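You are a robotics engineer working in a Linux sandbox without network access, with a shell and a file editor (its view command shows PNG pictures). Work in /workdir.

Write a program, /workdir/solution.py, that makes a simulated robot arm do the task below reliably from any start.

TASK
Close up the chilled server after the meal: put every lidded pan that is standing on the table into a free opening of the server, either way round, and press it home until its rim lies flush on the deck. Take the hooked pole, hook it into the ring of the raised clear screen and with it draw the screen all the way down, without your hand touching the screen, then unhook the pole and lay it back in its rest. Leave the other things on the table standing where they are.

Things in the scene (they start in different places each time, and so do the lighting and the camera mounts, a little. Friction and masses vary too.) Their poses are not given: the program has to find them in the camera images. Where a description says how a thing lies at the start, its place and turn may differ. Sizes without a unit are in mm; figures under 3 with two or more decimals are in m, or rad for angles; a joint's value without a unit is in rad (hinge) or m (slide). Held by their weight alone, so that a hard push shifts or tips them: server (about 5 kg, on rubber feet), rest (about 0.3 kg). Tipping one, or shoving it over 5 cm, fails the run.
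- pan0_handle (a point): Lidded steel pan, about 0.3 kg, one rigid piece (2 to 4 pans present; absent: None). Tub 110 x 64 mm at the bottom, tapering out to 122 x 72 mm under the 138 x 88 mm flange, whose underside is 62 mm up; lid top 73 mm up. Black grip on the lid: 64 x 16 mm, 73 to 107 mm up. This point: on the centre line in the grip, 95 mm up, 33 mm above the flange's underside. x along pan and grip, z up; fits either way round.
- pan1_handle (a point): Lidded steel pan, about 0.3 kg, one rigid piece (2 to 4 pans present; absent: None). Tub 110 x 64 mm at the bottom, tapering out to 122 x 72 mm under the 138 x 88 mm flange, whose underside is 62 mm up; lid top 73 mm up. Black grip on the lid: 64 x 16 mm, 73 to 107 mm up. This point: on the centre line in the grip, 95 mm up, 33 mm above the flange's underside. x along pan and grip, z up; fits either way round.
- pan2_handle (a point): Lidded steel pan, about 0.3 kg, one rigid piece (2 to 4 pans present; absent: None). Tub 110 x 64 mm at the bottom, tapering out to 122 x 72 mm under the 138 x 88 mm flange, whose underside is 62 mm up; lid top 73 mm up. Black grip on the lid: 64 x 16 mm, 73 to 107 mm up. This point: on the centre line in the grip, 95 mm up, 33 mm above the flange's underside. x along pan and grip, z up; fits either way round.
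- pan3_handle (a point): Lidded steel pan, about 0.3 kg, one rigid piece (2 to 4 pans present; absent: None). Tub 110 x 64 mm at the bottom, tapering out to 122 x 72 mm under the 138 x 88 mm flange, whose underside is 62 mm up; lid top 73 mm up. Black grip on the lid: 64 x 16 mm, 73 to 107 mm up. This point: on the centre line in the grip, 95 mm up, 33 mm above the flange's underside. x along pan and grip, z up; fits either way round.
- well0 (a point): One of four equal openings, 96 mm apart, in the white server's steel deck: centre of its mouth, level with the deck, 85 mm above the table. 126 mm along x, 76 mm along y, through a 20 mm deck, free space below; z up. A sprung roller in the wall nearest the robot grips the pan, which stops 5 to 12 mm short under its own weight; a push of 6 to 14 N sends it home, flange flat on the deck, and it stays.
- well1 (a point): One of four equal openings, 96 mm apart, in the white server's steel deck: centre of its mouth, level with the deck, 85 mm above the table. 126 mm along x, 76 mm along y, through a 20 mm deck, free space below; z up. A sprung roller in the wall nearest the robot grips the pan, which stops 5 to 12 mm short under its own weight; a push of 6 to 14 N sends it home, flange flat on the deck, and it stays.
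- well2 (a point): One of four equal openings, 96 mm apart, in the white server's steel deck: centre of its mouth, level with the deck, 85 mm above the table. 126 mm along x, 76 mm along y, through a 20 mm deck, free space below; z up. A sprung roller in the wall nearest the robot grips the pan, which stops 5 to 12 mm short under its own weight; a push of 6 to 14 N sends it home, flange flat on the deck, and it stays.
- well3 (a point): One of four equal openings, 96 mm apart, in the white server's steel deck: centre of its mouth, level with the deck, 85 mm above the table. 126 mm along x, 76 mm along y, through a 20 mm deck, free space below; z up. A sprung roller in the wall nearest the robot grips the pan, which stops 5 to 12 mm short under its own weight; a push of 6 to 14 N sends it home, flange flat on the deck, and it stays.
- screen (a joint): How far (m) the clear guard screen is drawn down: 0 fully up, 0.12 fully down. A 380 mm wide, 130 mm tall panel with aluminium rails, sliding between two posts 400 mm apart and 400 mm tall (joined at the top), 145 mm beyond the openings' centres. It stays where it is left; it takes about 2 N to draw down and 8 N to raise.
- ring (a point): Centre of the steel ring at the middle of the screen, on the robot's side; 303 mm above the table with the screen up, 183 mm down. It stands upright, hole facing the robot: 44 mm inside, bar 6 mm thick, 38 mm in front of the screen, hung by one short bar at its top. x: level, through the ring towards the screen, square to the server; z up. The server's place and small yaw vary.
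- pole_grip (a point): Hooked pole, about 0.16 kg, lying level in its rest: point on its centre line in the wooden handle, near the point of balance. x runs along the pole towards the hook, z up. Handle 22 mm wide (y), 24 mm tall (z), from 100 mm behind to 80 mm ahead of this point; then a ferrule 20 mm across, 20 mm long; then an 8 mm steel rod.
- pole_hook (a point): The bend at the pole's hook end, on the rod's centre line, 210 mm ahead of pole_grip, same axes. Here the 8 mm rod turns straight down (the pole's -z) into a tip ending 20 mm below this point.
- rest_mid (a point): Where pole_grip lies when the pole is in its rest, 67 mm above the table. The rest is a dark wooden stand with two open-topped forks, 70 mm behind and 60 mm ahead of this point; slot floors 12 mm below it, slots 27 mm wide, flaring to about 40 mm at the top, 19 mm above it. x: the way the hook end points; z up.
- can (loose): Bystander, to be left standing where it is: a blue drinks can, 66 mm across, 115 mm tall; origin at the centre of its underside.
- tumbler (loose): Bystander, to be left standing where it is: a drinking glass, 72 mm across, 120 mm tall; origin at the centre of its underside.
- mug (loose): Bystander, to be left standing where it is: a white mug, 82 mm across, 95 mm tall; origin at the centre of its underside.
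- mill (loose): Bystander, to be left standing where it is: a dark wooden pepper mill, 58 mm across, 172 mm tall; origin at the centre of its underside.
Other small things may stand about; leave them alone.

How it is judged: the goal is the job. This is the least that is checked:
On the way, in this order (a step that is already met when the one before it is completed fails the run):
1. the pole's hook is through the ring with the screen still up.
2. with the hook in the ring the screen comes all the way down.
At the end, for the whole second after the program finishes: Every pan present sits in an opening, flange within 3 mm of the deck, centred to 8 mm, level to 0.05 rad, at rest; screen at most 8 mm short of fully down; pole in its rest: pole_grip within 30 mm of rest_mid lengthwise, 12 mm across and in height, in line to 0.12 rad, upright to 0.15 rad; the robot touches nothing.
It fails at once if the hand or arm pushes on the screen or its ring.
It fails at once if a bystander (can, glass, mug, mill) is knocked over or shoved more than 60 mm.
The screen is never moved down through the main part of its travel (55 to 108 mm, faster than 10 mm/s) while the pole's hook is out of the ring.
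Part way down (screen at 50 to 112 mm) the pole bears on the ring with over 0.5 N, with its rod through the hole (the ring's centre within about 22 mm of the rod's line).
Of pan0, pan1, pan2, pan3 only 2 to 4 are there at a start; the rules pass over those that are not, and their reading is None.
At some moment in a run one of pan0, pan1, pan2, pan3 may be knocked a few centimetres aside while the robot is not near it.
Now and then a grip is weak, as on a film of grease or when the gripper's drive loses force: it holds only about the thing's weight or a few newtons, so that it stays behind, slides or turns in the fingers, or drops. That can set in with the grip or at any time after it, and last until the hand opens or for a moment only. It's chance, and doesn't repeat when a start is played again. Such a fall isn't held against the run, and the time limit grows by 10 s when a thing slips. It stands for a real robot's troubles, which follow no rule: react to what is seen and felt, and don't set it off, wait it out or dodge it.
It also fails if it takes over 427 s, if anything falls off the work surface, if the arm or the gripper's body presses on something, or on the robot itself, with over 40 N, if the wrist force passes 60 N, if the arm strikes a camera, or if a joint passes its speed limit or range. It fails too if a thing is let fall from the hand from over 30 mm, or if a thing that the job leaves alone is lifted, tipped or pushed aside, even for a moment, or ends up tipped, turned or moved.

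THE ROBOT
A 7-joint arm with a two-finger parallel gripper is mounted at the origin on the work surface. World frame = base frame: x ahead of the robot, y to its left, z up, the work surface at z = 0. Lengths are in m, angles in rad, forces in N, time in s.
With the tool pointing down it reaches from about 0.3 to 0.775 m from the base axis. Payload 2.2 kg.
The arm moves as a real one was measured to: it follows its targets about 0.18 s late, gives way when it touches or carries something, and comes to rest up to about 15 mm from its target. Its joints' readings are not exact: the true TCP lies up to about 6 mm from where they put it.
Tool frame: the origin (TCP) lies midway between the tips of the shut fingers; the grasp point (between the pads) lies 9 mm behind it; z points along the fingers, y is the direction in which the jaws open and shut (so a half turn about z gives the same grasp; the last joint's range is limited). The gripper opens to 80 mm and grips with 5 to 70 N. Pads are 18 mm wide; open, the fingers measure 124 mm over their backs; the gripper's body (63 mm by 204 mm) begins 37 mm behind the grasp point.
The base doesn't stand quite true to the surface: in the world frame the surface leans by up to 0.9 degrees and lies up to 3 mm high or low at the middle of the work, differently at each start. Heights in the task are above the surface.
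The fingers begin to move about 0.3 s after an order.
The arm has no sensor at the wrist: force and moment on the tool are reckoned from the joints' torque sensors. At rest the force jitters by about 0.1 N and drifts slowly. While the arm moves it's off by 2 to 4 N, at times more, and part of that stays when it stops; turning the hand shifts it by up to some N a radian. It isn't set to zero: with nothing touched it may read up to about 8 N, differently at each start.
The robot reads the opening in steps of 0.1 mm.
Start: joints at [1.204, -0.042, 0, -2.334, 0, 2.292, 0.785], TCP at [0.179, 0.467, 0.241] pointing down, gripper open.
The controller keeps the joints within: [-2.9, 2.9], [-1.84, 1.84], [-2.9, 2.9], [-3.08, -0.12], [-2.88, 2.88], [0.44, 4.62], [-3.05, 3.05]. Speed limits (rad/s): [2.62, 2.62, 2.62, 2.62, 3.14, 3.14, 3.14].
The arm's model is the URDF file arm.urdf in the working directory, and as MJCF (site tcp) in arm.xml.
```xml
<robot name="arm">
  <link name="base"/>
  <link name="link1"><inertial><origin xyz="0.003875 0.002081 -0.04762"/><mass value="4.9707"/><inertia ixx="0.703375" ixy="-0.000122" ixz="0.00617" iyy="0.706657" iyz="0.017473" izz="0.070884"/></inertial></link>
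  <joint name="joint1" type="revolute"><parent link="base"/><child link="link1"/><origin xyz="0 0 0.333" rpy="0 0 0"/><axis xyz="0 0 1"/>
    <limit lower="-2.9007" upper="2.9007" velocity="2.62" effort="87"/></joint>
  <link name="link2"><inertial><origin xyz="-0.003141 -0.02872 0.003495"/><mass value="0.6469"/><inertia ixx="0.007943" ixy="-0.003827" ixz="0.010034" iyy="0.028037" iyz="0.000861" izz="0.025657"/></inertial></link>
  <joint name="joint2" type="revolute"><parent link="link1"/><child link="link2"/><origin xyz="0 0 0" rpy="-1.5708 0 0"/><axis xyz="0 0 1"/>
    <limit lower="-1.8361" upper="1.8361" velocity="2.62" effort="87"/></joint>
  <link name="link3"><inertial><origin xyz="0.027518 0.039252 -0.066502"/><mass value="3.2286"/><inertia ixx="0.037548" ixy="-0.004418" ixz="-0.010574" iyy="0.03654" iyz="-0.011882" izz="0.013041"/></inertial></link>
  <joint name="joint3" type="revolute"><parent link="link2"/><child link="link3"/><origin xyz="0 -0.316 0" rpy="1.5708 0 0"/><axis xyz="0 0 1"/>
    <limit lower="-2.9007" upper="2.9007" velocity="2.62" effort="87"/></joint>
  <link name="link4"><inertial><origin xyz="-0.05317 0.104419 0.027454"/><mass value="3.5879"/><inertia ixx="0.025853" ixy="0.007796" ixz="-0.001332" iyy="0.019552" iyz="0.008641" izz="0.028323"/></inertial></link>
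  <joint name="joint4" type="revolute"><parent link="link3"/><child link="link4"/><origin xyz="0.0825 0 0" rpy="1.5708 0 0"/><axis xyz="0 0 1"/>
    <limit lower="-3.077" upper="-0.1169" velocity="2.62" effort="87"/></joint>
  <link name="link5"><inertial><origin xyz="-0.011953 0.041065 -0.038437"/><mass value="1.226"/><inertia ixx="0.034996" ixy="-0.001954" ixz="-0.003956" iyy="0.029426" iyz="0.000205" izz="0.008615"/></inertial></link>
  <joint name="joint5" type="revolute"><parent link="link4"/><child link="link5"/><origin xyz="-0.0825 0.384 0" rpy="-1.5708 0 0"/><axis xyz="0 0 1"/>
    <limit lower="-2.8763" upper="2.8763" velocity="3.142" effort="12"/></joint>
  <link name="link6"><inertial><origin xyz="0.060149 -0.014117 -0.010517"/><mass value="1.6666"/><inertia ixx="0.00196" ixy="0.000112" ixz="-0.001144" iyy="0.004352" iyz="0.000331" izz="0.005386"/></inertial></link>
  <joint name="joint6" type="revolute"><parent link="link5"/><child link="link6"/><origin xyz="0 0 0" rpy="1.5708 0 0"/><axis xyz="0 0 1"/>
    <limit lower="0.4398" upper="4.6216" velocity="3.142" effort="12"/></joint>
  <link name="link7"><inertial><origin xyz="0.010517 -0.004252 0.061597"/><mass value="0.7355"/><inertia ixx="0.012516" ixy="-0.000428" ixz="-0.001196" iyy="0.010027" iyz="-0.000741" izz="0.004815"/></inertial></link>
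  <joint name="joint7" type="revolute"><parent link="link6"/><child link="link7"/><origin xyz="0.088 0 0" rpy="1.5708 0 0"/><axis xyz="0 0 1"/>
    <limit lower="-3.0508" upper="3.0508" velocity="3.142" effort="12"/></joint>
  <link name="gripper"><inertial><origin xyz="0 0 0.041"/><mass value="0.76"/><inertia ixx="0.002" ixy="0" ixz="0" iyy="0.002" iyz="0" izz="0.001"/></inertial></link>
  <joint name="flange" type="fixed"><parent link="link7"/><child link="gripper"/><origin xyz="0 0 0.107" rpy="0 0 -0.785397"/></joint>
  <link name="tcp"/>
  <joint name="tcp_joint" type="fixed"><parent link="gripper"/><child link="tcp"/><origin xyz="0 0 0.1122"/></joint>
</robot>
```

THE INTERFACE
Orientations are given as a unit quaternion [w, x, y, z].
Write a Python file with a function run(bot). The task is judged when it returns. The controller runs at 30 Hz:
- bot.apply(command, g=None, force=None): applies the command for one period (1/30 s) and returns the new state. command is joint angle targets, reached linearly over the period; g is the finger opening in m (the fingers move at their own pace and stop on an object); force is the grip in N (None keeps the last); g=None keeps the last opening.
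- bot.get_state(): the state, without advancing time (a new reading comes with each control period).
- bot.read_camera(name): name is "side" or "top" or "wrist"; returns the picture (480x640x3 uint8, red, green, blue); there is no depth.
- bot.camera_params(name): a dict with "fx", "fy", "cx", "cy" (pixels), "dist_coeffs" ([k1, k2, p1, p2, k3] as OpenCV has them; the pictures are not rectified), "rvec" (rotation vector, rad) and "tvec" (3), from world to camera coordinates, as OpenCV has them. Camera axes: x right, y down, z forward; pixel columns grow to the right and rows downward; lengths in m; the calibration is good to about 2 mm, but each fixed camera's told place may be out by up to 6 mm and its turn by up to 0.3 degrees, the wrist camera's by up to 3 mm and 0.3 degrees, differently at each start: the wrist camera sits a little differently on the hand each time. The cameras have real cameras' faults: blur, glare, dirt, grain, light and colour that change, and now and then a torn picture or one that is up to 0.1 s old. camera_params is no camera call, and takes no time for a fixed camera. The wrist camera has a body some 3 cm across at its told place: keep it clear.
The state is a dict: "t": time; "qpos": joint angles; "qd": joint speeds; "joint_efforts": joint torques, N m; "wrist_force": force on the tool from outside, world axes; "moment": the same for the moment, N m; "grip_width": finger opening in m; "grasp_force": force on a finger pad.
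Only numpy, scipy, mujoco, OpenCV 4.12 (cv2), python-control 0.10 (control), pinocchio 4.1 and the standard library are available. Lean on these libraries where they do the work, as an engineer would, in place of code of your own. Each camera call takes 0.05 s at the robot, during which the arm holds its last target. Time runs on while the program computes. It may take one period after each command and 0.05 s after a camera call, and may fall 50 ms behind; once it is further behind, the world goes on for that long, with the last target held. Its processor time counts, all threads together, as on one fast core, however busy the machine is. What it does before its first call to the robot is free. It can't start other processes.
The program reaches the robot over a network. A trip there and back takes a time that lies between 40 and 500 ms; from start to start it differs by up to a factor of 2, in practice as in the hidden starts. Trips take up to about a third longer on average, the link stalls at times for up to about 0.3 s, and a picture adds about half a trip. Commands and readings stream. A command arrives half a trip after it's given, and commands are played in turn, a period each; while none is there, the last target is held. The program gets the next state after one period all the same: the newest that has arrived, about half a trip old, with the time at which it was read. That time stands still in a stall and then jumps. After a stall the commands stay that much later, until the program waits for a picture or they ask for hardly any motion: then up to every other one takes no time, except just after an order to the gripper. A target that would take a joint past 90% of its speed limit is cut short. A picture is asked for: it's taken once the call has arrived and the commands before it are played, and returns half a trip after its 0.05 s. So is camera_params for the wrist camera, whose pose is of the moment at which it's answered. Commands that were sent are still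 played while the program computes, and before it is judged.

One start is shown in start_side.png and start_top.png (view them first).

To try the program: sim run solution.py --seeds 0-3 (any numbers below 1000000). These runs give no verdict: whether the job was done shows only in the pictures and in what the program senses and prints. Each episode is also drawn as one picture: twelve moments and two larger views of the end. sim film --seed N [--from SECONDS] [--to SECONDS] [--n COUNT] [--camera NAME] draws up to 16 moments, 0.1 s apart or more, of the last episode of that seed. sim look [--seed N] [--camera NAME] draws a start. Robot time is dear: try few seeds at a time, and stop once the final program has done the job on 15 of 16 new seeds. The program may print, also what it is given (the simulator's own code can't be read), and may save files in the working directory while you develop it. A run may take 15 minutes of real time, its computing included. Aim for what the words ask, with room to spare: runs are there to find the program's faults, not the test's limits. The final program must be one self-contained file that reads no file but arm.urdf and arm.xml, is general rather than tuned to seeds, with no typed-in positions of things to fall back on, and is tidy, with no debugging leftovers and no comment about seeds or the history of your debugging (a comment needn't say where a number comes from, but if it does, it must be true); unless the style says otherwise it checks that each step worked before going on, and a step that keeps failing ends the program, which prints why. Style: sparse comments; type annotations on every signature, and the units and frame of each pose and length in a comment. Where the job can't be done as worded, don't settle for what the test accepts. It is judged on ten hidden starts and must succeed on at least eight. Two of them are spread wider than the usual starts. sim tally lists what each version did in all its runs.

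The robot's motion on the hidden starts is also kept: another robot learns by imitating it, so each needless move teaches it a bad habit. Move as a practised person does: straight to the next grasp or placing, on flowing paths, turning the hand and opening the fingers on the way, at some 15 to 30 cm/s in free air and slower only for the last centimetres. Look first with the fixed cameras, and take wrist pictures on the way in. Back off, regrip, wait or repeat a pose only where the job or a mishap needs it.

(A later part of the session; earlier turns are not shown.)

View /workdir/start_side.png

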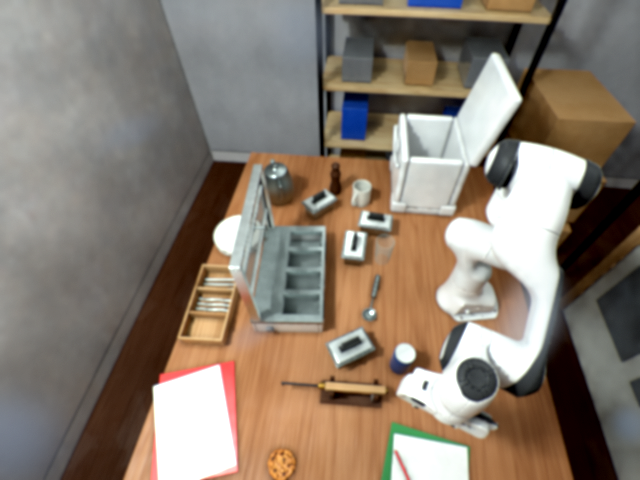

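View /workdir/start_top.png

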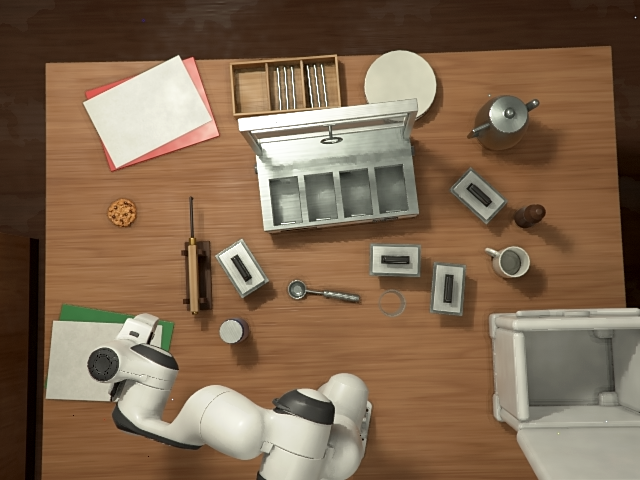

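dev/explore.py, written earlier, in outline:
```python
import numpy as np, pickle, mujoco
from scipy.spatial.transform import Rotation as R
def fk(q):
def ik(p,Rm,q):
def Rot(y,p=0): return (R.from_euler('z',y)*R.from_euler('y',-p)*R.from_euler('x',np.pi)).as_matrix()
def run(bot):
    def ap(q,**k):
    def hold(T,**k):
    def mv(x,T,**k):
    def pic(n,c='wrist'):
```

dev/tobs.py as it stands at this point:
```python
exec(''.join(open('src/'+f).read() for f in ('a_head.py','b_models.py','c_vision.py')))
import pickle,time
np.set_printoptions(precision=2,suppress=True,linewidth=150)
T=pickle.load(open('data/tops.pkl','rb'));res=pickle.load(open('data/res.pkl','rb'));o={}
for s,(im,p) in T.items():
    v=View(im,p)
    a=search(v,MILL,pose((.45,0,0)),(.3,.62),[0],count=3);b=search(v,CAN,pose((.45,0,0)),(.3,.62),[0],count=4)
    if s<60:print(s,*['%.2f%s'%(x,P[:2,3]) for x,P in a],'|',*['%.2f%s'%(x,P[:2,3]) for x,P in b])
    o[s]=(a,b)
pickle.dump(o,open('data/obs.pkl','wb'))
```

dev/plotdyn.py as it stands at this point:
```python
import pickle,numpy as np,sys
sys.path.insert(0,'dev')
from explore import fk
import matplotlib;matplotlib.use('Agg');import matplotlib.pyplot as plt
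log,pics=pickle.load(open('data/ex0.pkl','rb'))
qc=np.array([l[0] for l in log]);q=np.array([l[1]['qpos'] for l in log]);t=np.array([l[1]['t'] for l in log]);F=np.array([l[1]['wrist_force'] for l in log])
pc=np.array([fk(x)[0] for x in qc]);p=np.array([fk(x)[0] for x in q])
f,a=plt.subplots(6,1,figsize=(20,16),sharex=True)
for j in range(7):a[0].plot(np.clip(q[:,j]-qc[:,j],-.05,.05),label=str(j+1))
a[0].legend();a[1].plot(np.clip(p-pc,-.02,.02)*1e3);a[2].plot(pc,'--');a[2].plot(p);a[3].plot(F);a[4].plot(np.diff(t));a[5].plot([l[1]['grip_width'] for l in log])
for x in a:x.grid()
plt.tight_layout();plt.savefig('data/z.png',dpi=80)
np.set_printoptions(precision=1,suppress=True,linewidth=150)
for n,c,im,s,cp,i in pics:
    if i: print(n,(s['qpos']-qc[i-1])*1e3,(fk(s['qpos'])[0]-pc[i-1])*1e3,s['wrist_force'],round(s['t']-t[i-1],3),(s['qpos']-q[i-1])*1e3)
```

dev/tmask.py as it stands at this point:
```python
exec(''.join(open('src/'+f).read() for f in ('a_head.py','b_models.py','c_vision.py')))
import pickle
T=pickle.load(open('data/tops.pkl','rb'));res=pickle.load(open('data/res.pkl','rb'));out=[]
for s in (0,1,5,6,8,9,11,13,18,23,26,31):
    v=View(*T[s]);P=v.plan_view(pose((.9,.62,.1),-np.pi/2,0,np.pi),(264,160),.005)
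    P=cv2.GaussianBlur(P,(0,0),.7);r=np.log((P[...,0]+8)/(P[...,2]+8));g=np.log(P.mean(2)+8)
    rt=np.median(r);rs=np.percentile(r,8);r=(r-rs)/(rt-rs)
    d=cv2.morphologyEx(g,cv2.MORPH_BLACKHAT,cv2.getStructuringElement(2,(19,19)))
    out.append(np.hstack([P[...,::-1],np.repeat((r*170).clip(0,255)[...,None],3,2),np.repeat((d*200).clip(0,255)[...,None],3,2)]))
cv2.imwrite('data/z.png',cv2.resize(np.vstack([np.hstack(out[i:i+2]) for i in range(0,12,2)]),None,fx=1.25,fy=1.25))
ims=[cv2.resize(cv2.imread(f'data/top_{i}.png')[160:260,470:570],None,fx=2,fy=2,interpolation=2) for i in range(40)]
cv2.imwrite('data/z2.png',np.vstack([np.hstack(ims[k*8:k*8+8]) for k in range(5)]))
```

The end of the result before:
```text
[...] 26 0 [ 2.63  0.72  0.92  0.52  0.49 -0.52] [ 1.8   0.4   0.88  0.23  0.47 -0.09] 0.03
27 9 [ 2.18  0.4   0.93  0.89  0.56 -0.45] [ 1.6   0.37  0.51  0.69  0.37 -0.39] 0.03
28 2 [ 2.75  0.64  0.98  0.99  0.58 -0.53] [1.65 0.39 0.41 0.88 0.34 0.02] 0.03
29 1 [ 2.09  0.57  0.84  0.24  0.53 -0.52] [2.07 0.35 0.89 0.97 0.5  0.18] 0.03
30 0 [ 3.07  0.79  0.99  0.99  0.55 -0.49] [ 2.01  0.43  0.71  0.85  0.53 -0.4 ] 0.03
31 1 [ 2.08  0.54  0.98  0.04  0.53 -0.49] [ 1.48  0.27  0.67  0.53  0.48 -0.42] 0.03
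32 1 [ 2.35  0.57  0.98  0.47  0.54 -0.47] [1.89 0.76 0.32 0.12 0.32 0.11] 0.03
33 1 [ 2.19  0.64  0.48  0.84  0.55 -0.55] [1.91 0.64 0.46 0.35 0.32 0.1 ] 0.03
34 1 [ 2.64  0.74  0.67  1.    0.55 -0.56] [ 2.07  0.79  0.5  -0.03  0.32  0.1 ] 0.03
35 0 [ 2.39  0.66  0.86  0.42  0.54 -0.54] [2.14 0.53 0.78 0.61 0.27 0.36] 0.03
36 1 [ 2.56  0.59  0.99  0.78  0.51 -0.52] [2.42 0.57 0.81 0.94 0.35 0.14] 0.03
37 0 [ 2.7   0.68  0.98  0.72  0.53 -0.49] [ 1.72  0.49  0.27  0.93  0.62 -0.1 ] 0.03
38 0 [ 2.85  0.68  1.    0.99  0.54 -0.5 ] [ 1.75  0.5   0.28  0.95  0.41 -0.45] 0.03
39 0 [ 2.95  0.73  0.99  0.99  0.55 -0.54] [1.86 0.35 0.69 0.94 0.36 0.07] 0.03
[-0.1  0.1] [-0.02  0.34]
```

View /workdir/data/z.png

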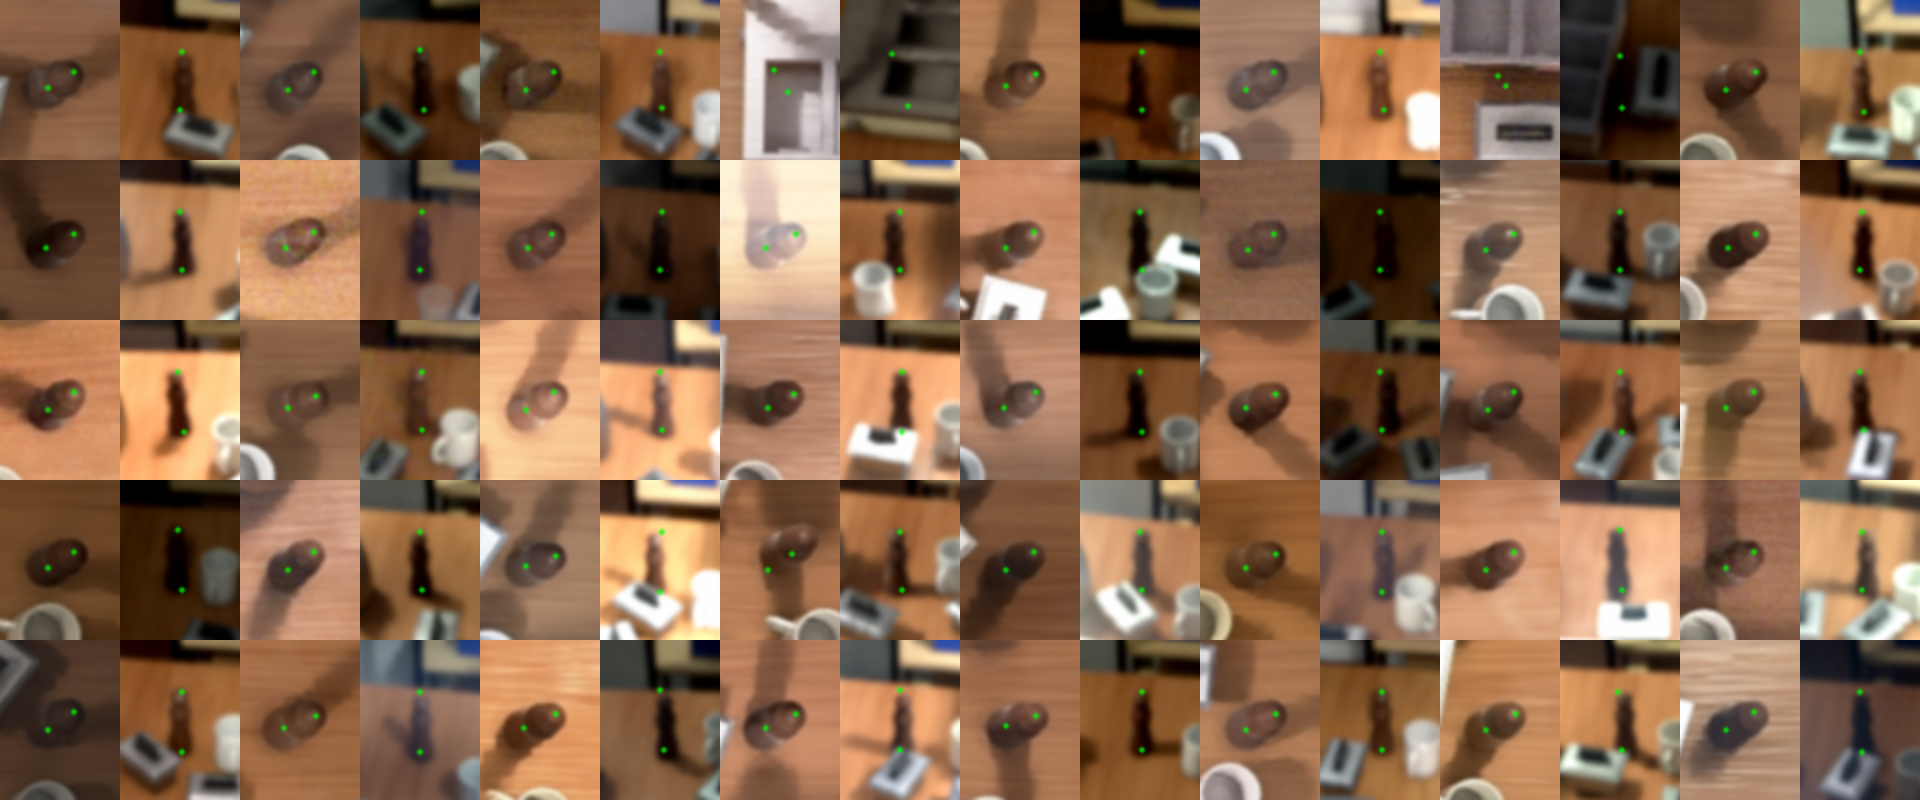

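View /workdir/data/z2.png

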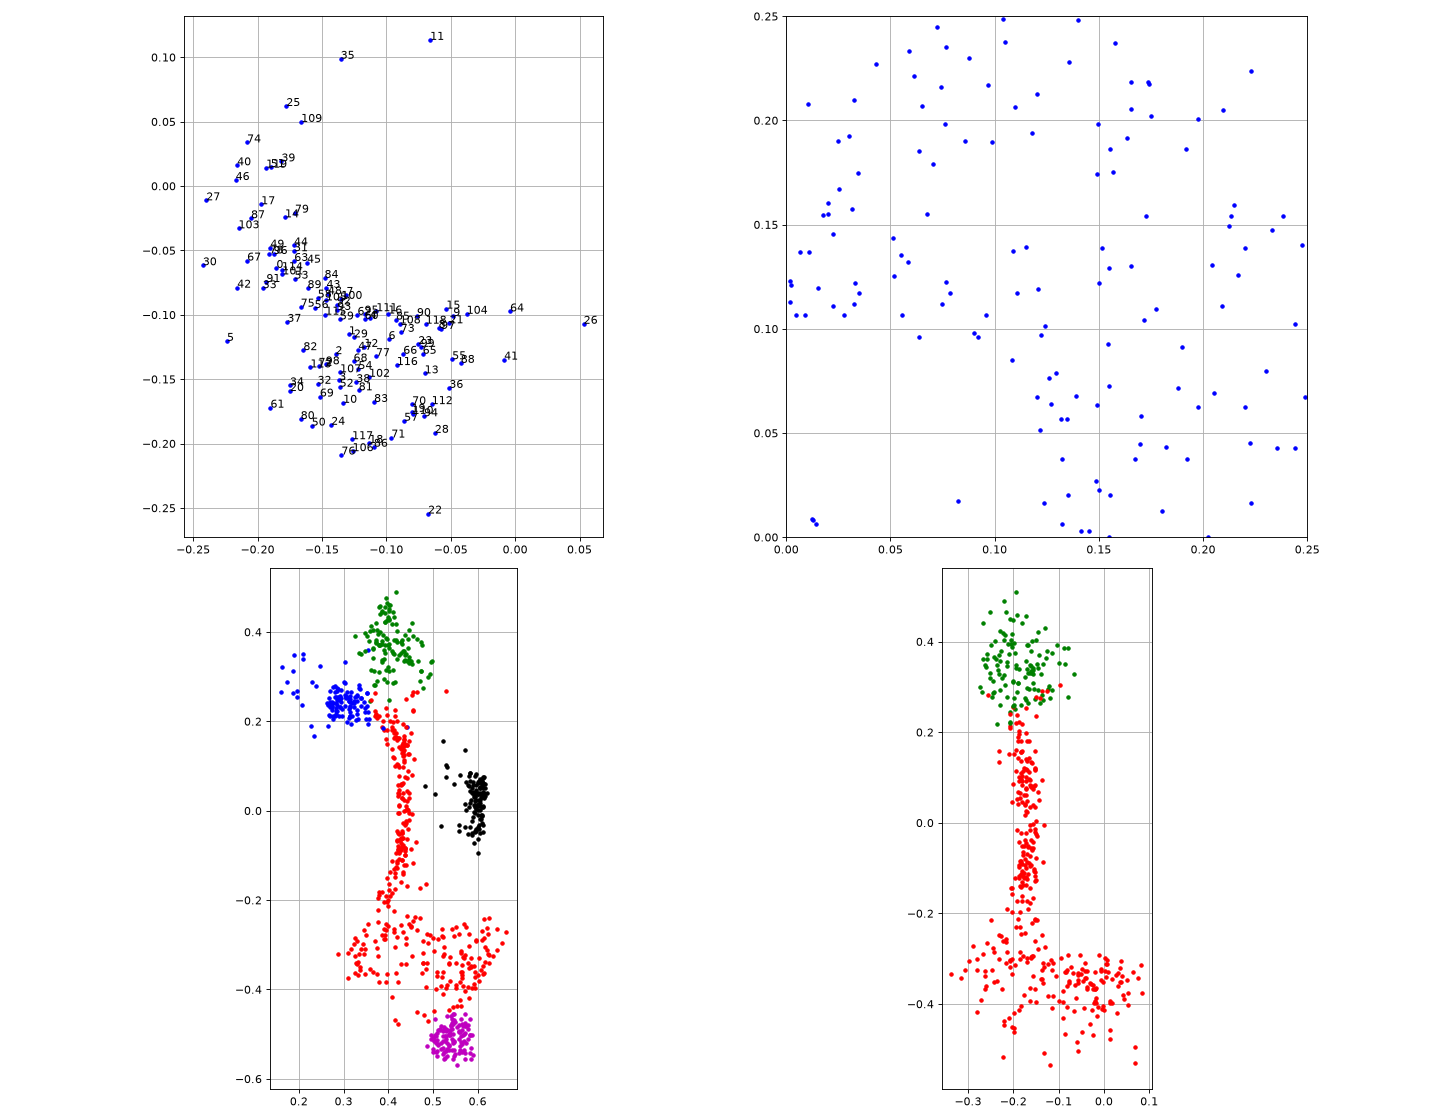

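```bash
cd /workdir; cat > dev/meas2.py <<'E'
exec(''.join(open('src/'+f).read() for f in ('a_head.py','b_models.py','c_vision.py')))
import pickle,sys
sys.path.insert(0,'dev');from explore import fk
np.set_printoptions(precision=4,suppress=True,linewidth=150)
log,pics=pickle.load(open('data/ex0.pkl','rb'))
V={(p[0],p[1]):View(p[2],p[4]) for p in pics};Q={p[0]:p[3]['qpos'] for p in pics}
def tcp(n):
    T=np.eye(4);T[:3,3],T[:3,:3]=fk(Q[n]);return T
def draw(v,E,P,im,k=1,o=(0,0)):
    pts=carry(P,E[:,:3]);t=E[:,3:6]@P[:3,:3].T;s=np.cross(t,pts-v.eye);pts=pts+E[:,6:]*s/norm(s,axis=1,keepdims=True)
    for u in (v.project(pts)-o+.5)*k-.5:cv2.circle(im,tuple(u.round().astype(int)),1,(0,255,0),-1)
hb=[box((-.0315,.0315),(-.102,.102),(-.112,-.046)),box((-.045,.088),(-.03,.03),(-.167,-.112)),box((.056,.086),(-.012,.018),(-.108,-.078))]
out=[]
for n,c in(('0','top'),('0','side'),('ring','top'),('ring','side')):
    v=V[n,c];T=tcp(n);o=v.project(carry(T,np.array([0,0,-.1]))).astype(int)-[60,60];im=cv2.resize(v.image[o[1]:o[1]+120,o[0]:o[0]+120,::-1].astype('u1'),(480,480),interpolation=2)
    for b,h in hb:
        for z in(-1,1):draw(v,rectangle(h[0],h[1],(0,0,z*h[2])),T@b,im,4,o)
    out.append(im)
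r1=np.hstack(out);out=[]
for n,M,P in(('panlo',PAN,pose((.423,.075,.1),1.55)),('w2',PAN,pose((.423,.075,.1),1.55)),('pan2',PAN,pose((.47,-.345,.1),-.2)),('w1',PAN,pose((.423,.075,.1),1.55)),('pan',PAN,pose((.423,.075,.1),1.55)),('polehi',POLE,pose((.405,.31,.072),.17)),('polelo',POLE,pose((.405,.31,.072),.17)),('w2',POLE,pose((.405,.31,.072),.17))):
    v=V[n,'wrist'];sc,P=search(v,M,P,(.04,.04),np.arange(-.2,.2,.03),.002)[0];f=fit(v,M.edges,P,[.01,.01,.008,.02,.02,.05],M.solids);f=fit(v,M.edges,f.pose,[.01,.01,.008,.02,.02,.05],M.solids)
    print(n,sc,f.support,P[:3,3],f.pose[:3,3],Rotation.from_matrix(f.pose[:3,:3]).as_euler('ZYX'))
    o=(v.project(carry(P,np.array([.07*(M is POLE),0,-.02]))).astype(int)-[96,96]).clip(0,[448,288]);im=cv2.resize(v.image[o[1]:o[1]+192,o[0]:o[0]+192,::-1].astype('u1'),(480,480),interpolation=2);draw(v,M.edges,f.pose,im,2.5,o);out.append(im)
cv2.imwrite('data/z.png',np.vstack([r1,np.hstack(out[:4]),np.hstack(out[4:])]))
S=pose((.583,.043,.093),-.08)
for n in ('ringt','ring','w0','w1','w2'):
    v=V[n,'wrist'];sc,P=search(v,SERVER,S,(.03,.03),np.arange(-.03,.031,.015),.002)[0];f=fit(v,SERVER.edges,P,[.01,.01,.008,.015,.015,.02],SERVER.solids)
    print(n,sc,f.support,f.pose[:3,3],Rotation.from_matrix(f.pose[:3,:3]).as_euler('ZYX'),carry(inv(f.pose),v.eye))
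E
python dev/meas2.py
```

View /workdir/data/z.png

```text
panlo 0.9668976068496704 0.6723460555076599 [0.4286 0.0549 0.1   ] [0.4293 0.0538 0.1007] [ 1.478  -0.0027 -0.0118]
w2 1.1016571521759033 0.6097145080566406 [0.4326 0.0548 0.1   ] [0.4312 0.0516 0.0984] [ 1.4784 -0.0061 -0.0078]
pan2 1.2211475372314453 0.7887700796127319 [ 0.477  -0.3709  0.1   ] [ 0.474  -0.3705  0.0972] [-0.2264 -0.0017 -0.0037]
w1 0.7681487798690796 0.5173935294151306 [0.4224 0.045  0.1   ] [0.4301 0.0474 0.1101] [ 1.4865 -0.005   0.0101]
pan 1.0597069263458252 0.7447064518928528 [0.4306 0.0548 0.1   ] [0.4301 0.0524 0.0993] [ 1.4819 -0.0131 -0.0053]
polehi 1.3167369365692139 0.8431832194328308 [0.393  0.2856 0.072 ] [0.3946 0.2863 0.074 ] [ 0.2066 -0.0055 -0.0035]
polelo 1.2772789001464844 0.8307894468307495 [0.391  0.2853 0.072 ] [0.3944 0.2867 0.0761] [ 0.2071 -0.0119 -0.0065]
w2 1.2194008827209473 0.7435404658317566 [0.393  0.2856 0.072 ] [0.3938 0.2834 0.0687] [ 0.2157 -0.004  -0.0022]
ringt 0.619539737701416 0.8821220993995667 [0.5816 0.0448 0.0942] [-0.0722 -0.0051  0.0047] [-0.1059  0.0185  0.3201]
ring 0.6252714395523071 0.9014443159103394 [0.5843 0.0425 0.0949] [-0.0777 -0.0093  0.0053] [-0.0632  0.0184  0.2973]
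w0 0.6833414435386658 0.837518572807312 [0.5824 0.0407 0.0925] [-0.0772  0.002   0.0084] [ 0.0653 -0.0376  0.213 ]
w1 0.5230070352554321 0.8077435493469238 [0.5858 0.0433 0.0935] [-0.0814 -0.0074  0.0086] [0.0191 0.1488 0.21  ]
w2 0.5402604341506958 0.7793774008750916 [0.5861 0.0415 0.0944] [-0.0774 -0.0086 -0.0034] [-0.1032  0.0671  0.2078]
```

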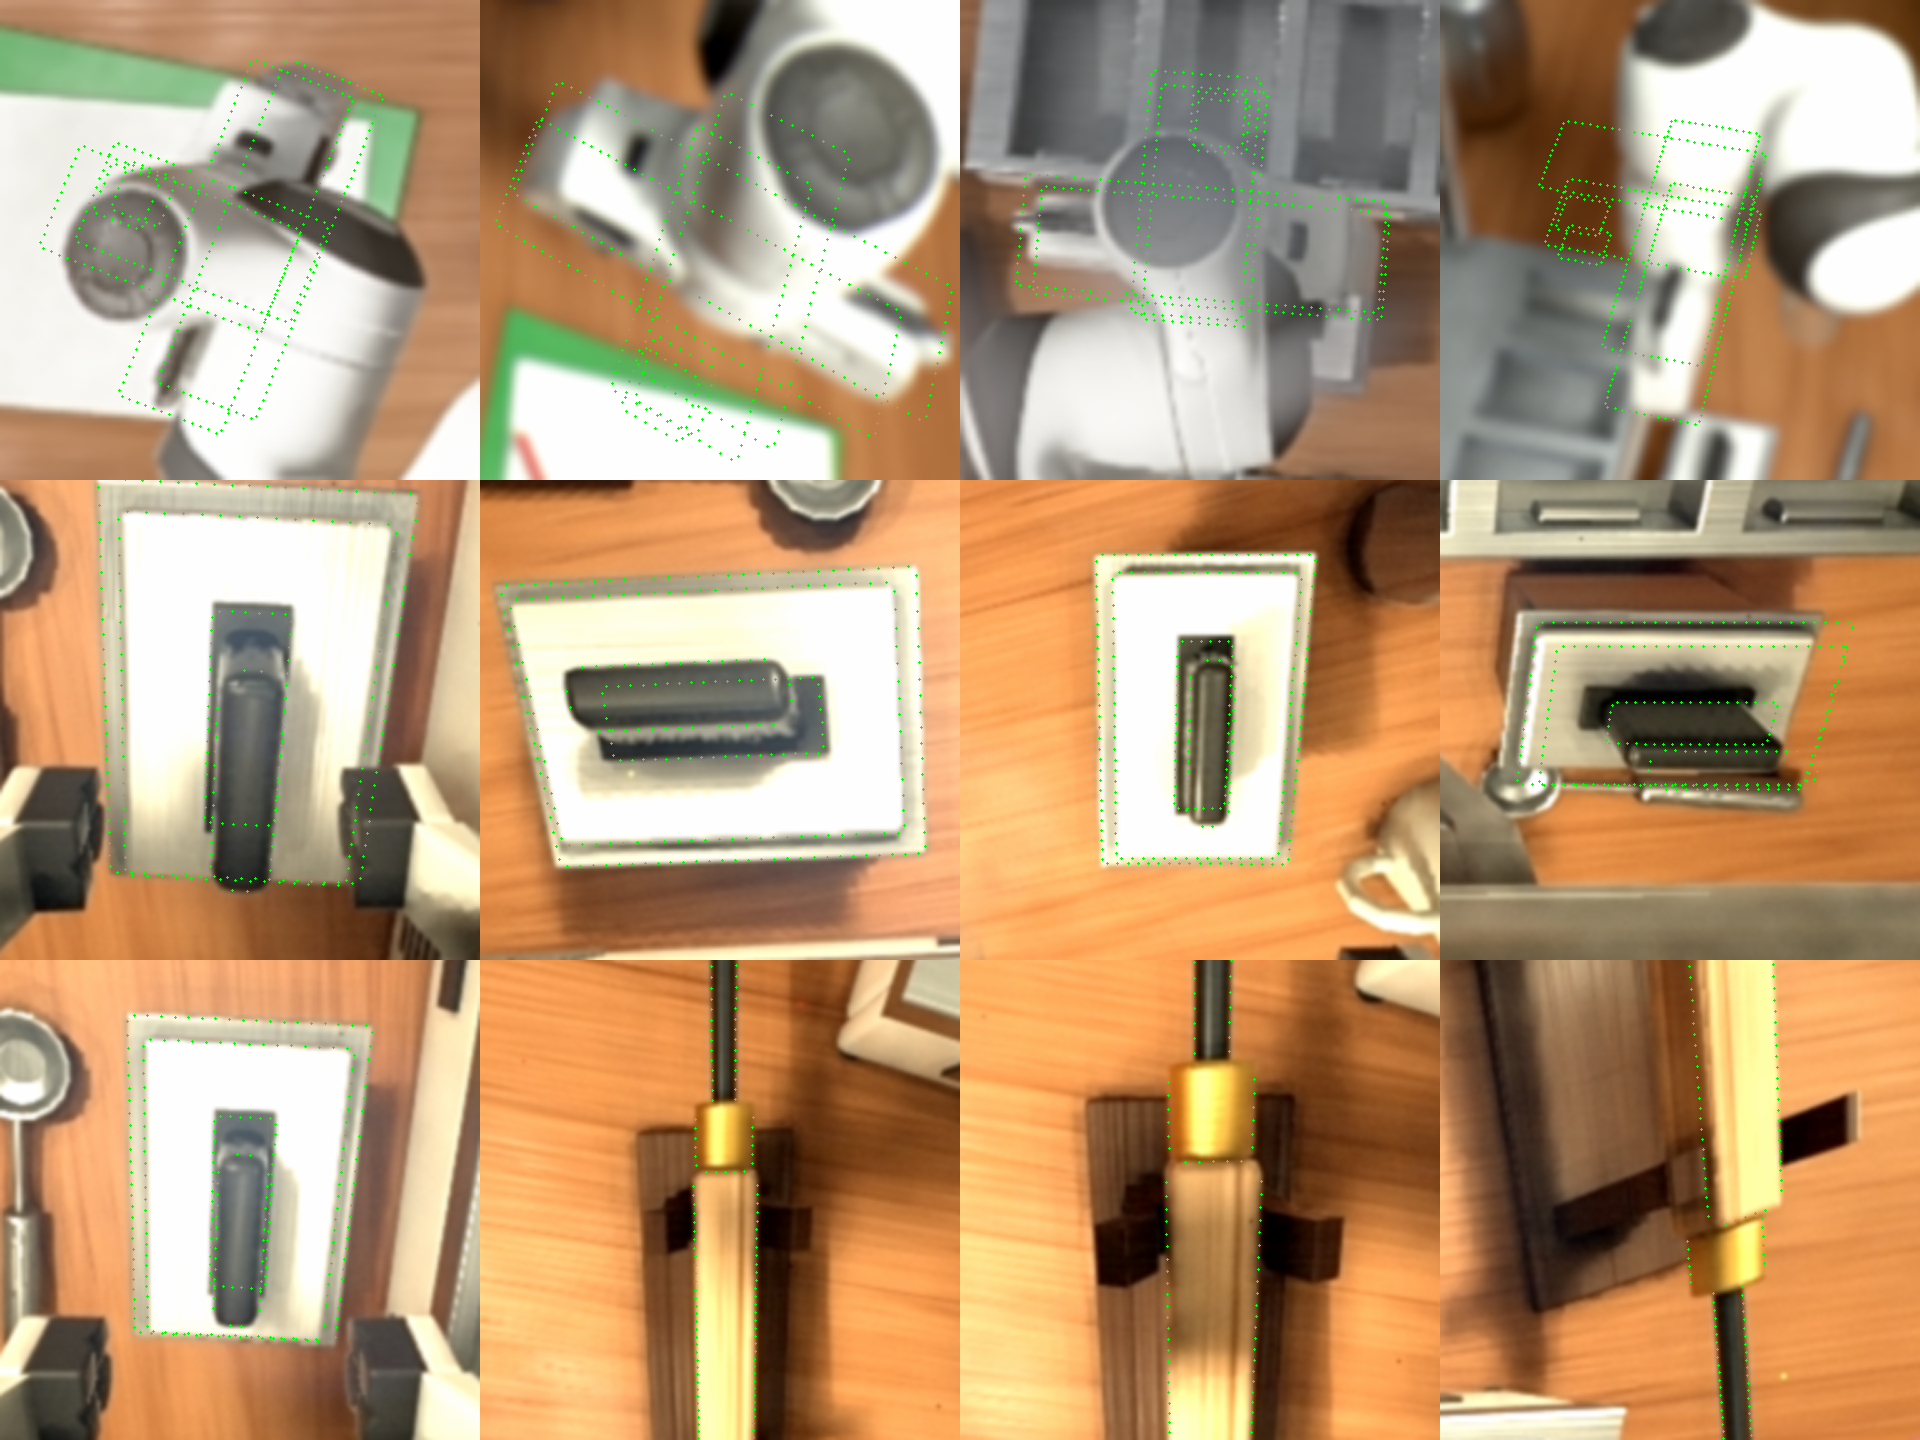

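```bash
cd /workdir; cat > dev/meas3.py <<'E'
exec(open('dev/meas2.py').read().split('hb=')[0])
out=[]
for n,P in(('panlo',pose((.4293,.0538,.104),1.478)),('pan',pose((.43,.0528,.104),1.478)),('w2',pose((.431,.052,.103),1.478)),('pan2',pose((.474,-.3705,.101),-.226))):
    v=V[n,'wrist']
    for k in range(2):P=fit(v,FLANGE,P,[.01,.01,.008,.01,.01,.05],PAN.solids,reach=3).pose
    print(n,P[:3,3],Rotation.from_matrix(P[:3,:3]).as_euler('ZYX'),carry(inv(P),v.eye));col=[]
    for z,rs in((-.031,[(.069,.044)]),(-.0225,[(.062,.037),(.036,.011)]),(.008,[(.032,.008)])):
        im=v.plan_view(P@pose((-.08,.055,z),0,0,np.pi),(480,330),1/3000).clip(0,255).astype('u1')[...,::-1].copy()
        for a,b in rs:cv2.rectangle(im,(int(240-a*3000),int(165-b*3000)),(int(240+a*3000),int(165+b*3000)),(0,255,0))
        col.append(im)
    out.append(np.vstack(col))
cv2.imwrite('data/z.png',np.hstack(out))
v=V['ringt','wrist'];S=fit(v,SERVER.edges,pose((.5816,.0448,.0942),-.0722),[.01,.01,.008,.015,.015,.02],SERVER.solids).pose
im=v.plan_view(S@pose((.145,.25,.25),-np.pi/2,0,-np.pi/2),(1500,500),1/3000).clip(0,255).astype('uint8')[...,::-1].copy();cv2.imwrite('data/z2.png',im)
E
python dev/meas3.py
```

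View /workdir/data/z.png

View /workdir/data/z2.png

```text
panlo [0.4298 0.054  0.1009] [ 1.4772  0.0012 -0.0015] [0.0938 0.0076 0.1296]
pan [0.4303 0.0529 0.099 ] [ 1.4819 -0.0049 -0.0005] [0.0977 0.0018 0.1814]
w2 [0.4318 0.0521 0.101 ] [ 1.4724  0.0018 -0.003 ] [ 0.0699 -0.0488  0.2   ]
pan2 [ 0.4745 -0.3705  0.099 ] [-0.2249 -0.     -0.0001] [0.059  0.0273 0.2166]
```

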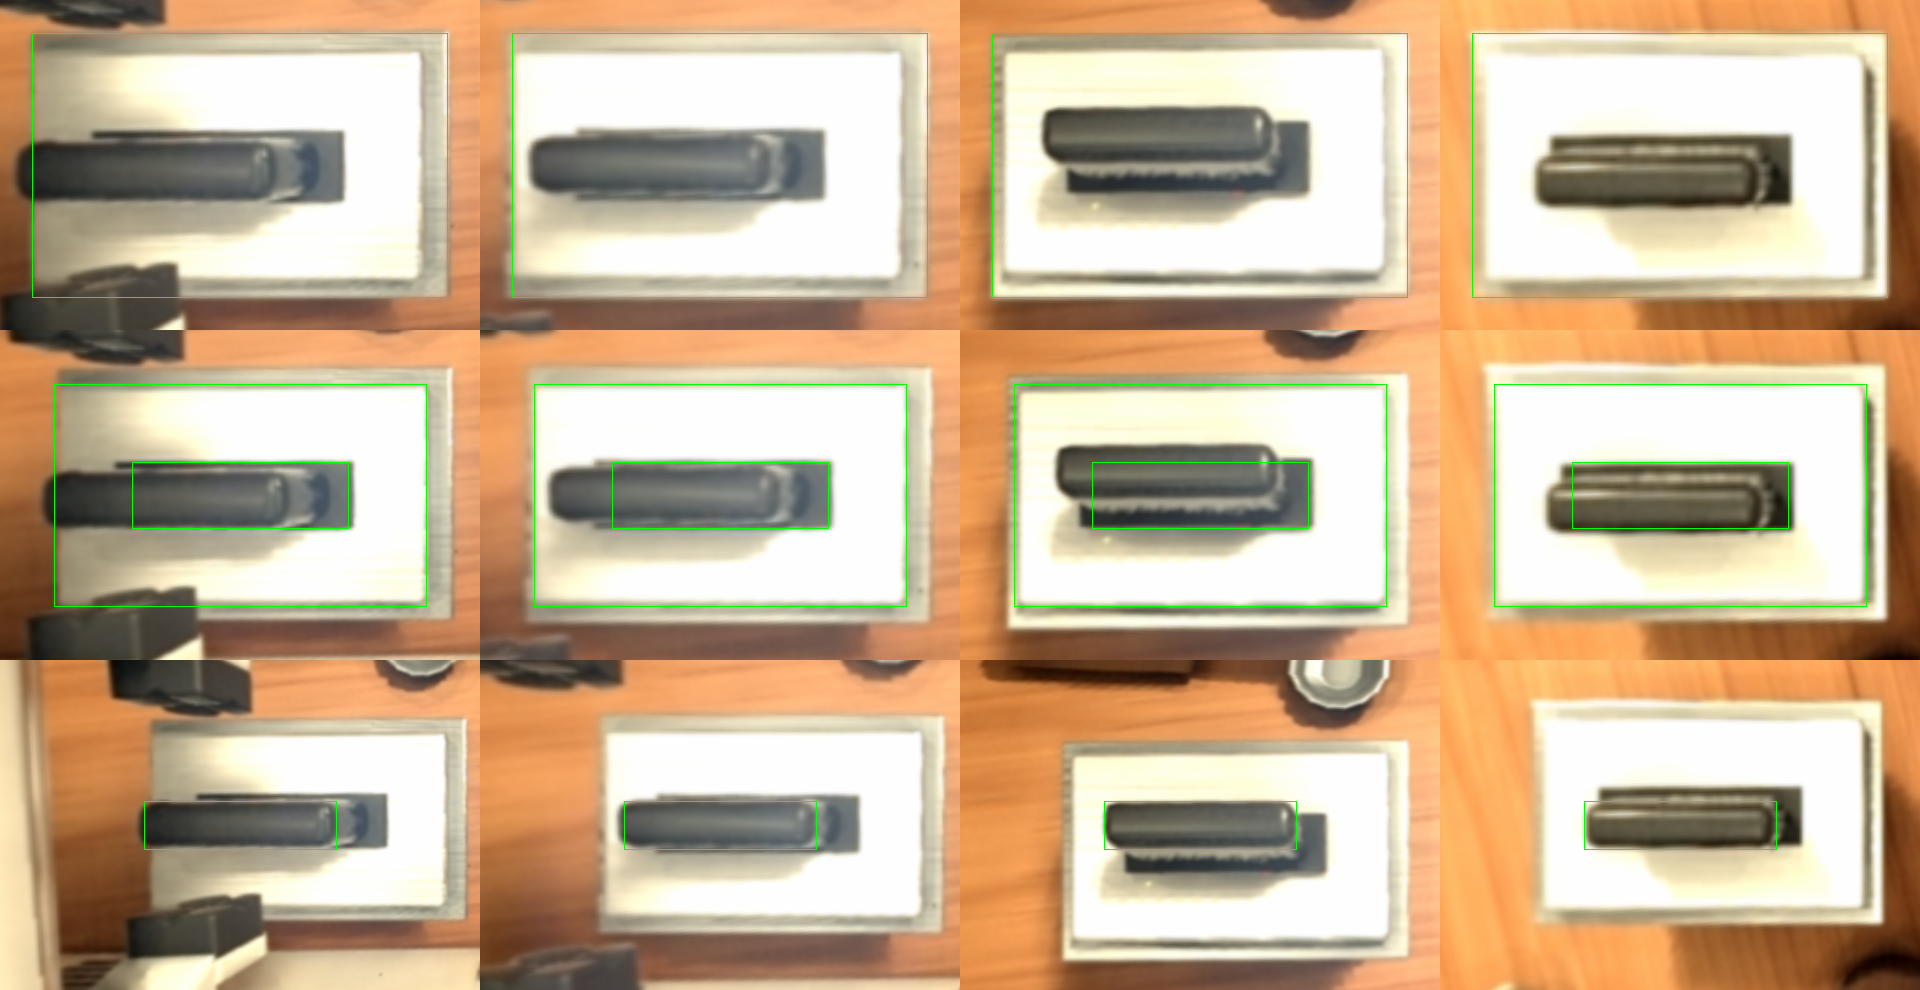

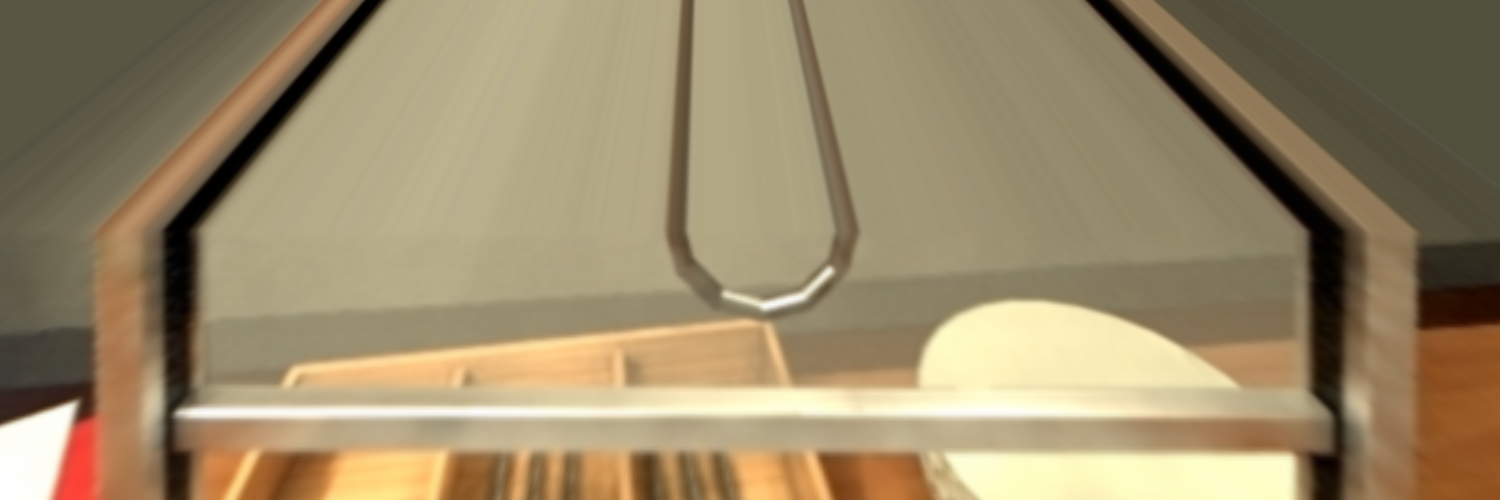

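```bash
cd /workdir; cat > src/d_arm.py <<'E'

# ---------------------------------------------------------------- the arm

# Hand frame: origin at the TCP, x towards the wrist camera, y across the jaws, z up the fingers.
TOOL_TO_HAND = pose(roll=np.pi)
PAD = 0.009  # grasp point above the TCP, m
PERIOD = 1 / 30
# Spring, damper and friction model of the arm's response: joint terms, terms at the flange, N m.
JOINT_SPRING, FLANGE_SPRING = np.diag([40, 30, 50, 25, 35, 25, 10]), np.diag([400] * 3 + [15] * 3)
JOINT_DAMPER, FLANGE_DAMPER = np.diag([4, 6, 5, 5, 3, 2, 1]), np.diag([37] * 3 + [2] * 3)
FRICTION = np.array([0.65, 1.15, 0.6, 1.22, 0.8, 0.43, 0.5])
TURN_RATE = 1.3  # rad/s
FAST = 0.27  # m/s


class Failure(Exception):
    """A step that cannot be completed."""


def hand_vector(hand: Array) -> Array:
    """x, y, z (m), yaw, pitch, roll (rad) of a hand pose, with the yaw unwound as the last joint needs it."""
    yaw, pitch, roll = Rotation.from_matrix(hand[:3, :3]).as_euler("ZYX")
    middle = np.arctan2(hand[1, 3], hand[0, 3]) + np.pi / 4
    return np.r_[hand[:3, 3], middle + (yaw - middle + np.pi) % (2 * np.pi) - np.pi, pitch, roll]


def track_poses(track: Array) -> Array:
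    poses = np.tile(np.eye(4), (len(track), 1, 1))
    poses[:, :3, :3] = Rotation.from_euler("ZYX", track[:, 3:6]).as_matrix()
    poses[:, :3, 3] = track[:, :3]
    return poses


def make_track(start: Array, legs: Sequence[tuple[Array, float]], blend: float = 0.6) -> Array:
    """Hand vectors, one per period, through legs of (pose, speed m/s); corners are rounded over blend s."""
    points = np.array([hand_vector(hand) for hand in (start, *(hand for hand, _ in legs))])
    steps = np.diff(points, axis=0)
    spans = np.maximum(norm(steps[:, :3], axis=1) / [speed for _, speed in legs],
                       norm(steps[:, 3:], axis=1) / TURN_RATE)
    times = np.r_[0, np.cumsum(spans + 1e-3)]
    window = np.hanning(round(blend / PERIOD) + 2)[1:-1]
    clock = np.arange(1 - len(window), times[-1] / PERIOD + len(window)) * PERIOD
    return np.stack([np.convolve(np.interp(clock, times, column), window / window.sum(), "valid")
                     for column in points.T], axis=1)


class Kinematics:
    def __init__(self) -> None:
        self.model = mujoco.MjModel.from_xml_path("arm.xml")
        self.data = mujoco.MjData(self.model)

    def hand(self, q: Array) -> Array:
        self.data.qpos[:] = q
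        mujoco.mj_kinematics(self.model, self.data)
        mujoco.mj_comPos(self.model, self.data)
        tool = np.eye(4)
        tool[:3, :3], tool[:3, 3] = self.data.site_xmat[0].reshape(3, 3), self.data.site_xpos[0]
        return tool @ TOOL_TO_HAND

    def jacobian(self, point: Array) -> Array:
        """Of a world point (m) fixed to the hand, at the joint angles last given."""
        out = np.zeros((6, 7))
        mujoco.mj_jac(self.model, self.data, out[:3], out[3:], point, self.model.body("gripper").id)
        return out

    def solve(self, goal: Array, q: Array, rounds: int = 30, relax: float = 0.4) -> Array:
        """Joint angles for a hand pose; the spare freedom untwists upper arm and forearm at rate relax."""
        for i in range(rounds):
            hand = self.hand(q)
            error = np.r_[goal[:3, 3] - hand[:3, 3], cv2.Rodrigues(goal[:3, :3] @ hand[:3, :3].T)[0].ravel()]
            jac = self.jacobian(hand[:3, 3])
            pull = -relax * q * [0, 0, 1, 0, 1, 0, 0] * (i < rounds - 2)
            step = pull + jac.T @ np.linalg.solve(jac @ jac.T + 1e-6 * np.eye(6), error - jac @ pull)
            q = q + step / max(1.0, np.abs(step).max() / 0.4)
        return q

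    def margin(self, q: Array) -> float:
        """Least distance of any joint from its limit, rad."""
        return float(np.minimum(q - self.model.jnt_range[:, 0], self.model.jnt_range[:, 1] - q).min())
E
cat > dev/tik.py <<'E'
exec(''.join(open('src/'+f).read() for f in ('a_head.py','b_models.py','c_vision.py','d_arm.py')))
np.set_printoptions(precision=2,suppress=True,linewidth=150)
K=Kinematics();q0=np.array([0,0,0,-2.3,0,2.3,.785])
for n,x,y,z,yaw in(('grasp',.39,.29,.065,.2),('grasp',.35,.45,.065,0),('grasp',.48,.3,.065,.3),('pre',.46,0.05,.3,-.1),('bot',.51,0.08,.16,-.1),('out',.46,.08,.18,-.1),('near',.35,.05,.18,0),('near',.39,.15,.16,-.1)):
  for ph in (0,15,25,32,38):
    G=pose((x,y,z),yaw,-np.radians(ph));q=K.solve(G,q0);h=K.hand(q);print(n,ph,q,'m%.2f'%K.margin(q),'%.4f'%norm(offset(G,h)),K.data.xpos[6],'%.3f'%np.linalg.svd(K.jacobian(h[:3,3]))[1][-1])
E
python dev/tik.py
```

```text
grasp 0 [ 0.64  0.31  0.   -2.44 -0.    2.75  1.23] m0.64 0.0000 [0.32 0.24 0.28] 0.227
grasp 15 [ 1.07  0.33 -0.39 -2.58 -0.07  3.12  1.37] m0.50 0.0000 [0.27 0.22 0.26] 0.118
grasp 25 [ 0.55  0.34 -0.03 -2.41 -1.75  3.01  2.84] m0.21 0.0000 [0.35 0.2  0.28] 0.074
grasp 32 [ 0.36  0.33  0.21 -2.42 -2.08  2.86  3.15] m-0.10 0.0000 [0.34 0.22 0.28] 0.116
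grasp 38 [ 1.23  0.53 -0.33 -2.65  0.54  3.72  1.04] m0.42 0.0000 [0.2  0.23 0.19] 0.126
grasp 0 [ 0.91  0.48  0.   -2.14 -0.    2.62  1.7 ] m0.94 0.0000 [0.3  0.38 0.28] 0.206
grasp 15 [ 1.26  0.48 -0.33 -2.24 -0.23  2.84  1.99] m0.83 0.0000 [0.26 0.37 0.27] 0.183
grasp 25 [ 1.64  0.58 -0.67 -2.29 -0.25  2.97  2.12] m0.78 0.0000 [0.24 0.36 0.25] 0.162
grasp 32 [ 1.82  0.67 -0.83 -2.32 -0.32  3.04  2.27] m0.76 0.0000 [0.23 0.36 0.25] 0.165
grasp 38 [ 1.73  0.63 -0.79 -2.25 -1.01  2.96  2.88] m0.17 0.0000 [0.25 0.37 0.26] 0.131
grasp 0 [ 0.56  0.47  0.   -2.16 -0.    2.63  1.04] m0.92 0.0000 [0.41 0.25 0.28] 0.207
grasp 15 [ 0.72  0.45 -0.16 -2.33 -0.06  3.02  1.14] m0.75 0.0000 [0.36 0.23 0.26] 0.178
grasp 25 [ 0.92  0.49 -0.31 -2.41  0.06  3.29  1.1 ] m0.67 0.0000 [0.33 0.22 0.23] 0.146
grasp 32 [ 0.96  0.54 -0.32 -2.44  0.19  3.48  1.02] m0.64 0.0000 [0.31 0.22 0.21] 0.149
grasp 38 [ 0.95  0.59 -0.27 -2.45  0.27  3.64  0.97] m0.62 0.0000 [0.29 0.22 0.18] 0.160
pre 0 [ 0.11 -0.23  0.   -2.38  0.    2.15  0.99] m0.70 0.0000 [0.37 0.04 0.52] 0.221
pre 15 [ 0.08 -0.36  0.04 -2.58 -0.07  2.48  1.06] m0.50 0.0000 [0.32 0.04 0.49] 0.223
pre 25 [ 0.02 -0.41  0.11 -2.7  -0.12  2.72  1.11] m0.37 0.0000 [0.29 0.04 0.46] 0.193
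pre 32 [-0.07 -0.44  0.19 -2.78 -0.16  2.9   1.15] m0.30 0.0000 [0.27 0.04 0.44] 0.151
pre 38 [-0.19 -0.45  0.31 -2.84 -0.16  3.06  1.18] m0.24 0.0000 [0.26 0.04 0.42] 0.116
bot 0 [ 0.16  0.15  0.   -2.34 -0.    2.49  1.04] m0.74 0.0000 [0.42 0.07 0.38] 0.219
bot 15 [ 0.2   0.09 -0.06 -2.52 -0.21  2.86  1.23] m0.56 0.0000 [0.37 0.06 0.35] 0.160
bot 25 [ 0.38  0.1  -0.32 -2.57 -0.74  3.08  1.69] m0.51 0.0000 [0.36 0.03 0.34] 0.067
bot 32 [ 0.09  0.13 -0.08 -2.46 -1.61  3.09  2.49] m0.56 0.0000 [0.4  0.   0.35] 0.055
bot 38 [-0.16  0.14  0.21 -2.41 -2.08  3.01  2.97] m0.08 0.0000 [0.41 0.02 0.36] 0.080
out 0 [ 0.17 -0.02  0.   -2.49 -0.    2.48  1.06] m0.58 0.0000 [0.37 0.06 0.4 ] 0.226
out 15 [ 0.12 -0.08  0.05 -2.67 -0.21  2.83  1.25] m0.41 0.0000 [0.32 0.05 0.37] 0.153
out 25 [-0.15 -0.08  0.23 -2.72 -0.74  3.05  1.69] m0.35 0.0000 [0.31 0.03 0.36] 0.049
out 32 [-1.11 -0.22  1.31 -2.83 -0.18  3.3   1.32] m0.25 0.0000 [0.28 0.05 0.33] 0.035
out 38 [-1.31 -0.32  1.51 -2.86 -0.24  3.48  1.44] m0.22 0.0000 [0.27 0.05 0.31] 0.049
near 0 [ 0.14 -0.35  0.   -2.85  0.    2.5   0.93] m0.23 0.0000 [0.26 0.04 0.4 ] 0.181
near 15 [ 0.1  -0.43  0.06 -3.03 -0.05  2.85  0.98] m0.05 0.0000 [0.21 0.03 0.37] 0.138
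near 25 [ 0.   -0.43  0.17 -3.13 -0.06  3.13  1.02] m-0.05 0.0000 [0.18 0.03 0.34] 0.099
near 32 [-0.1  -0.39  0.32 -3.19  0.02  3.36  1.  ] m-0.11 0.0000 [0.16 0.03 0.32] 0.075
near 38 [ 0.01 -0.27  0.33 -3.21  0.29  3.59  0.83] m-0.13 0.0000 [0.15 0.05 0.3 ] 0.089
near 0 [ 0.37 -0.1   0.   -2.66  0.    2.56  1.25] m0.41 0.0000 [0.31 0.12 0.38] 0.216
near 15 [ 0.19 -0.15  0.16 -2.81 -0.35  2.88  1.57] m0.27 0.0000 [0.27 0.1  0.36] 0.105
near 25 [-0.57 -0.25  0.96 -2.89 -0.36  3.13  1.67] m0.18 0.0000 [0.24 0.1  0.34] 0.039
near 32 [-0.81 -0.37  1.29 -2.95 -0.22  3.31  1.65] m0.13 0.0000 [0.22 0.1  0.32] 0.051
near 38 [-0.94 -0.51  1.45 -2.98 -0.26  3.46  1.78] m0.10 0.0000 [0.21 0.09 0.3 ] 0.064
```

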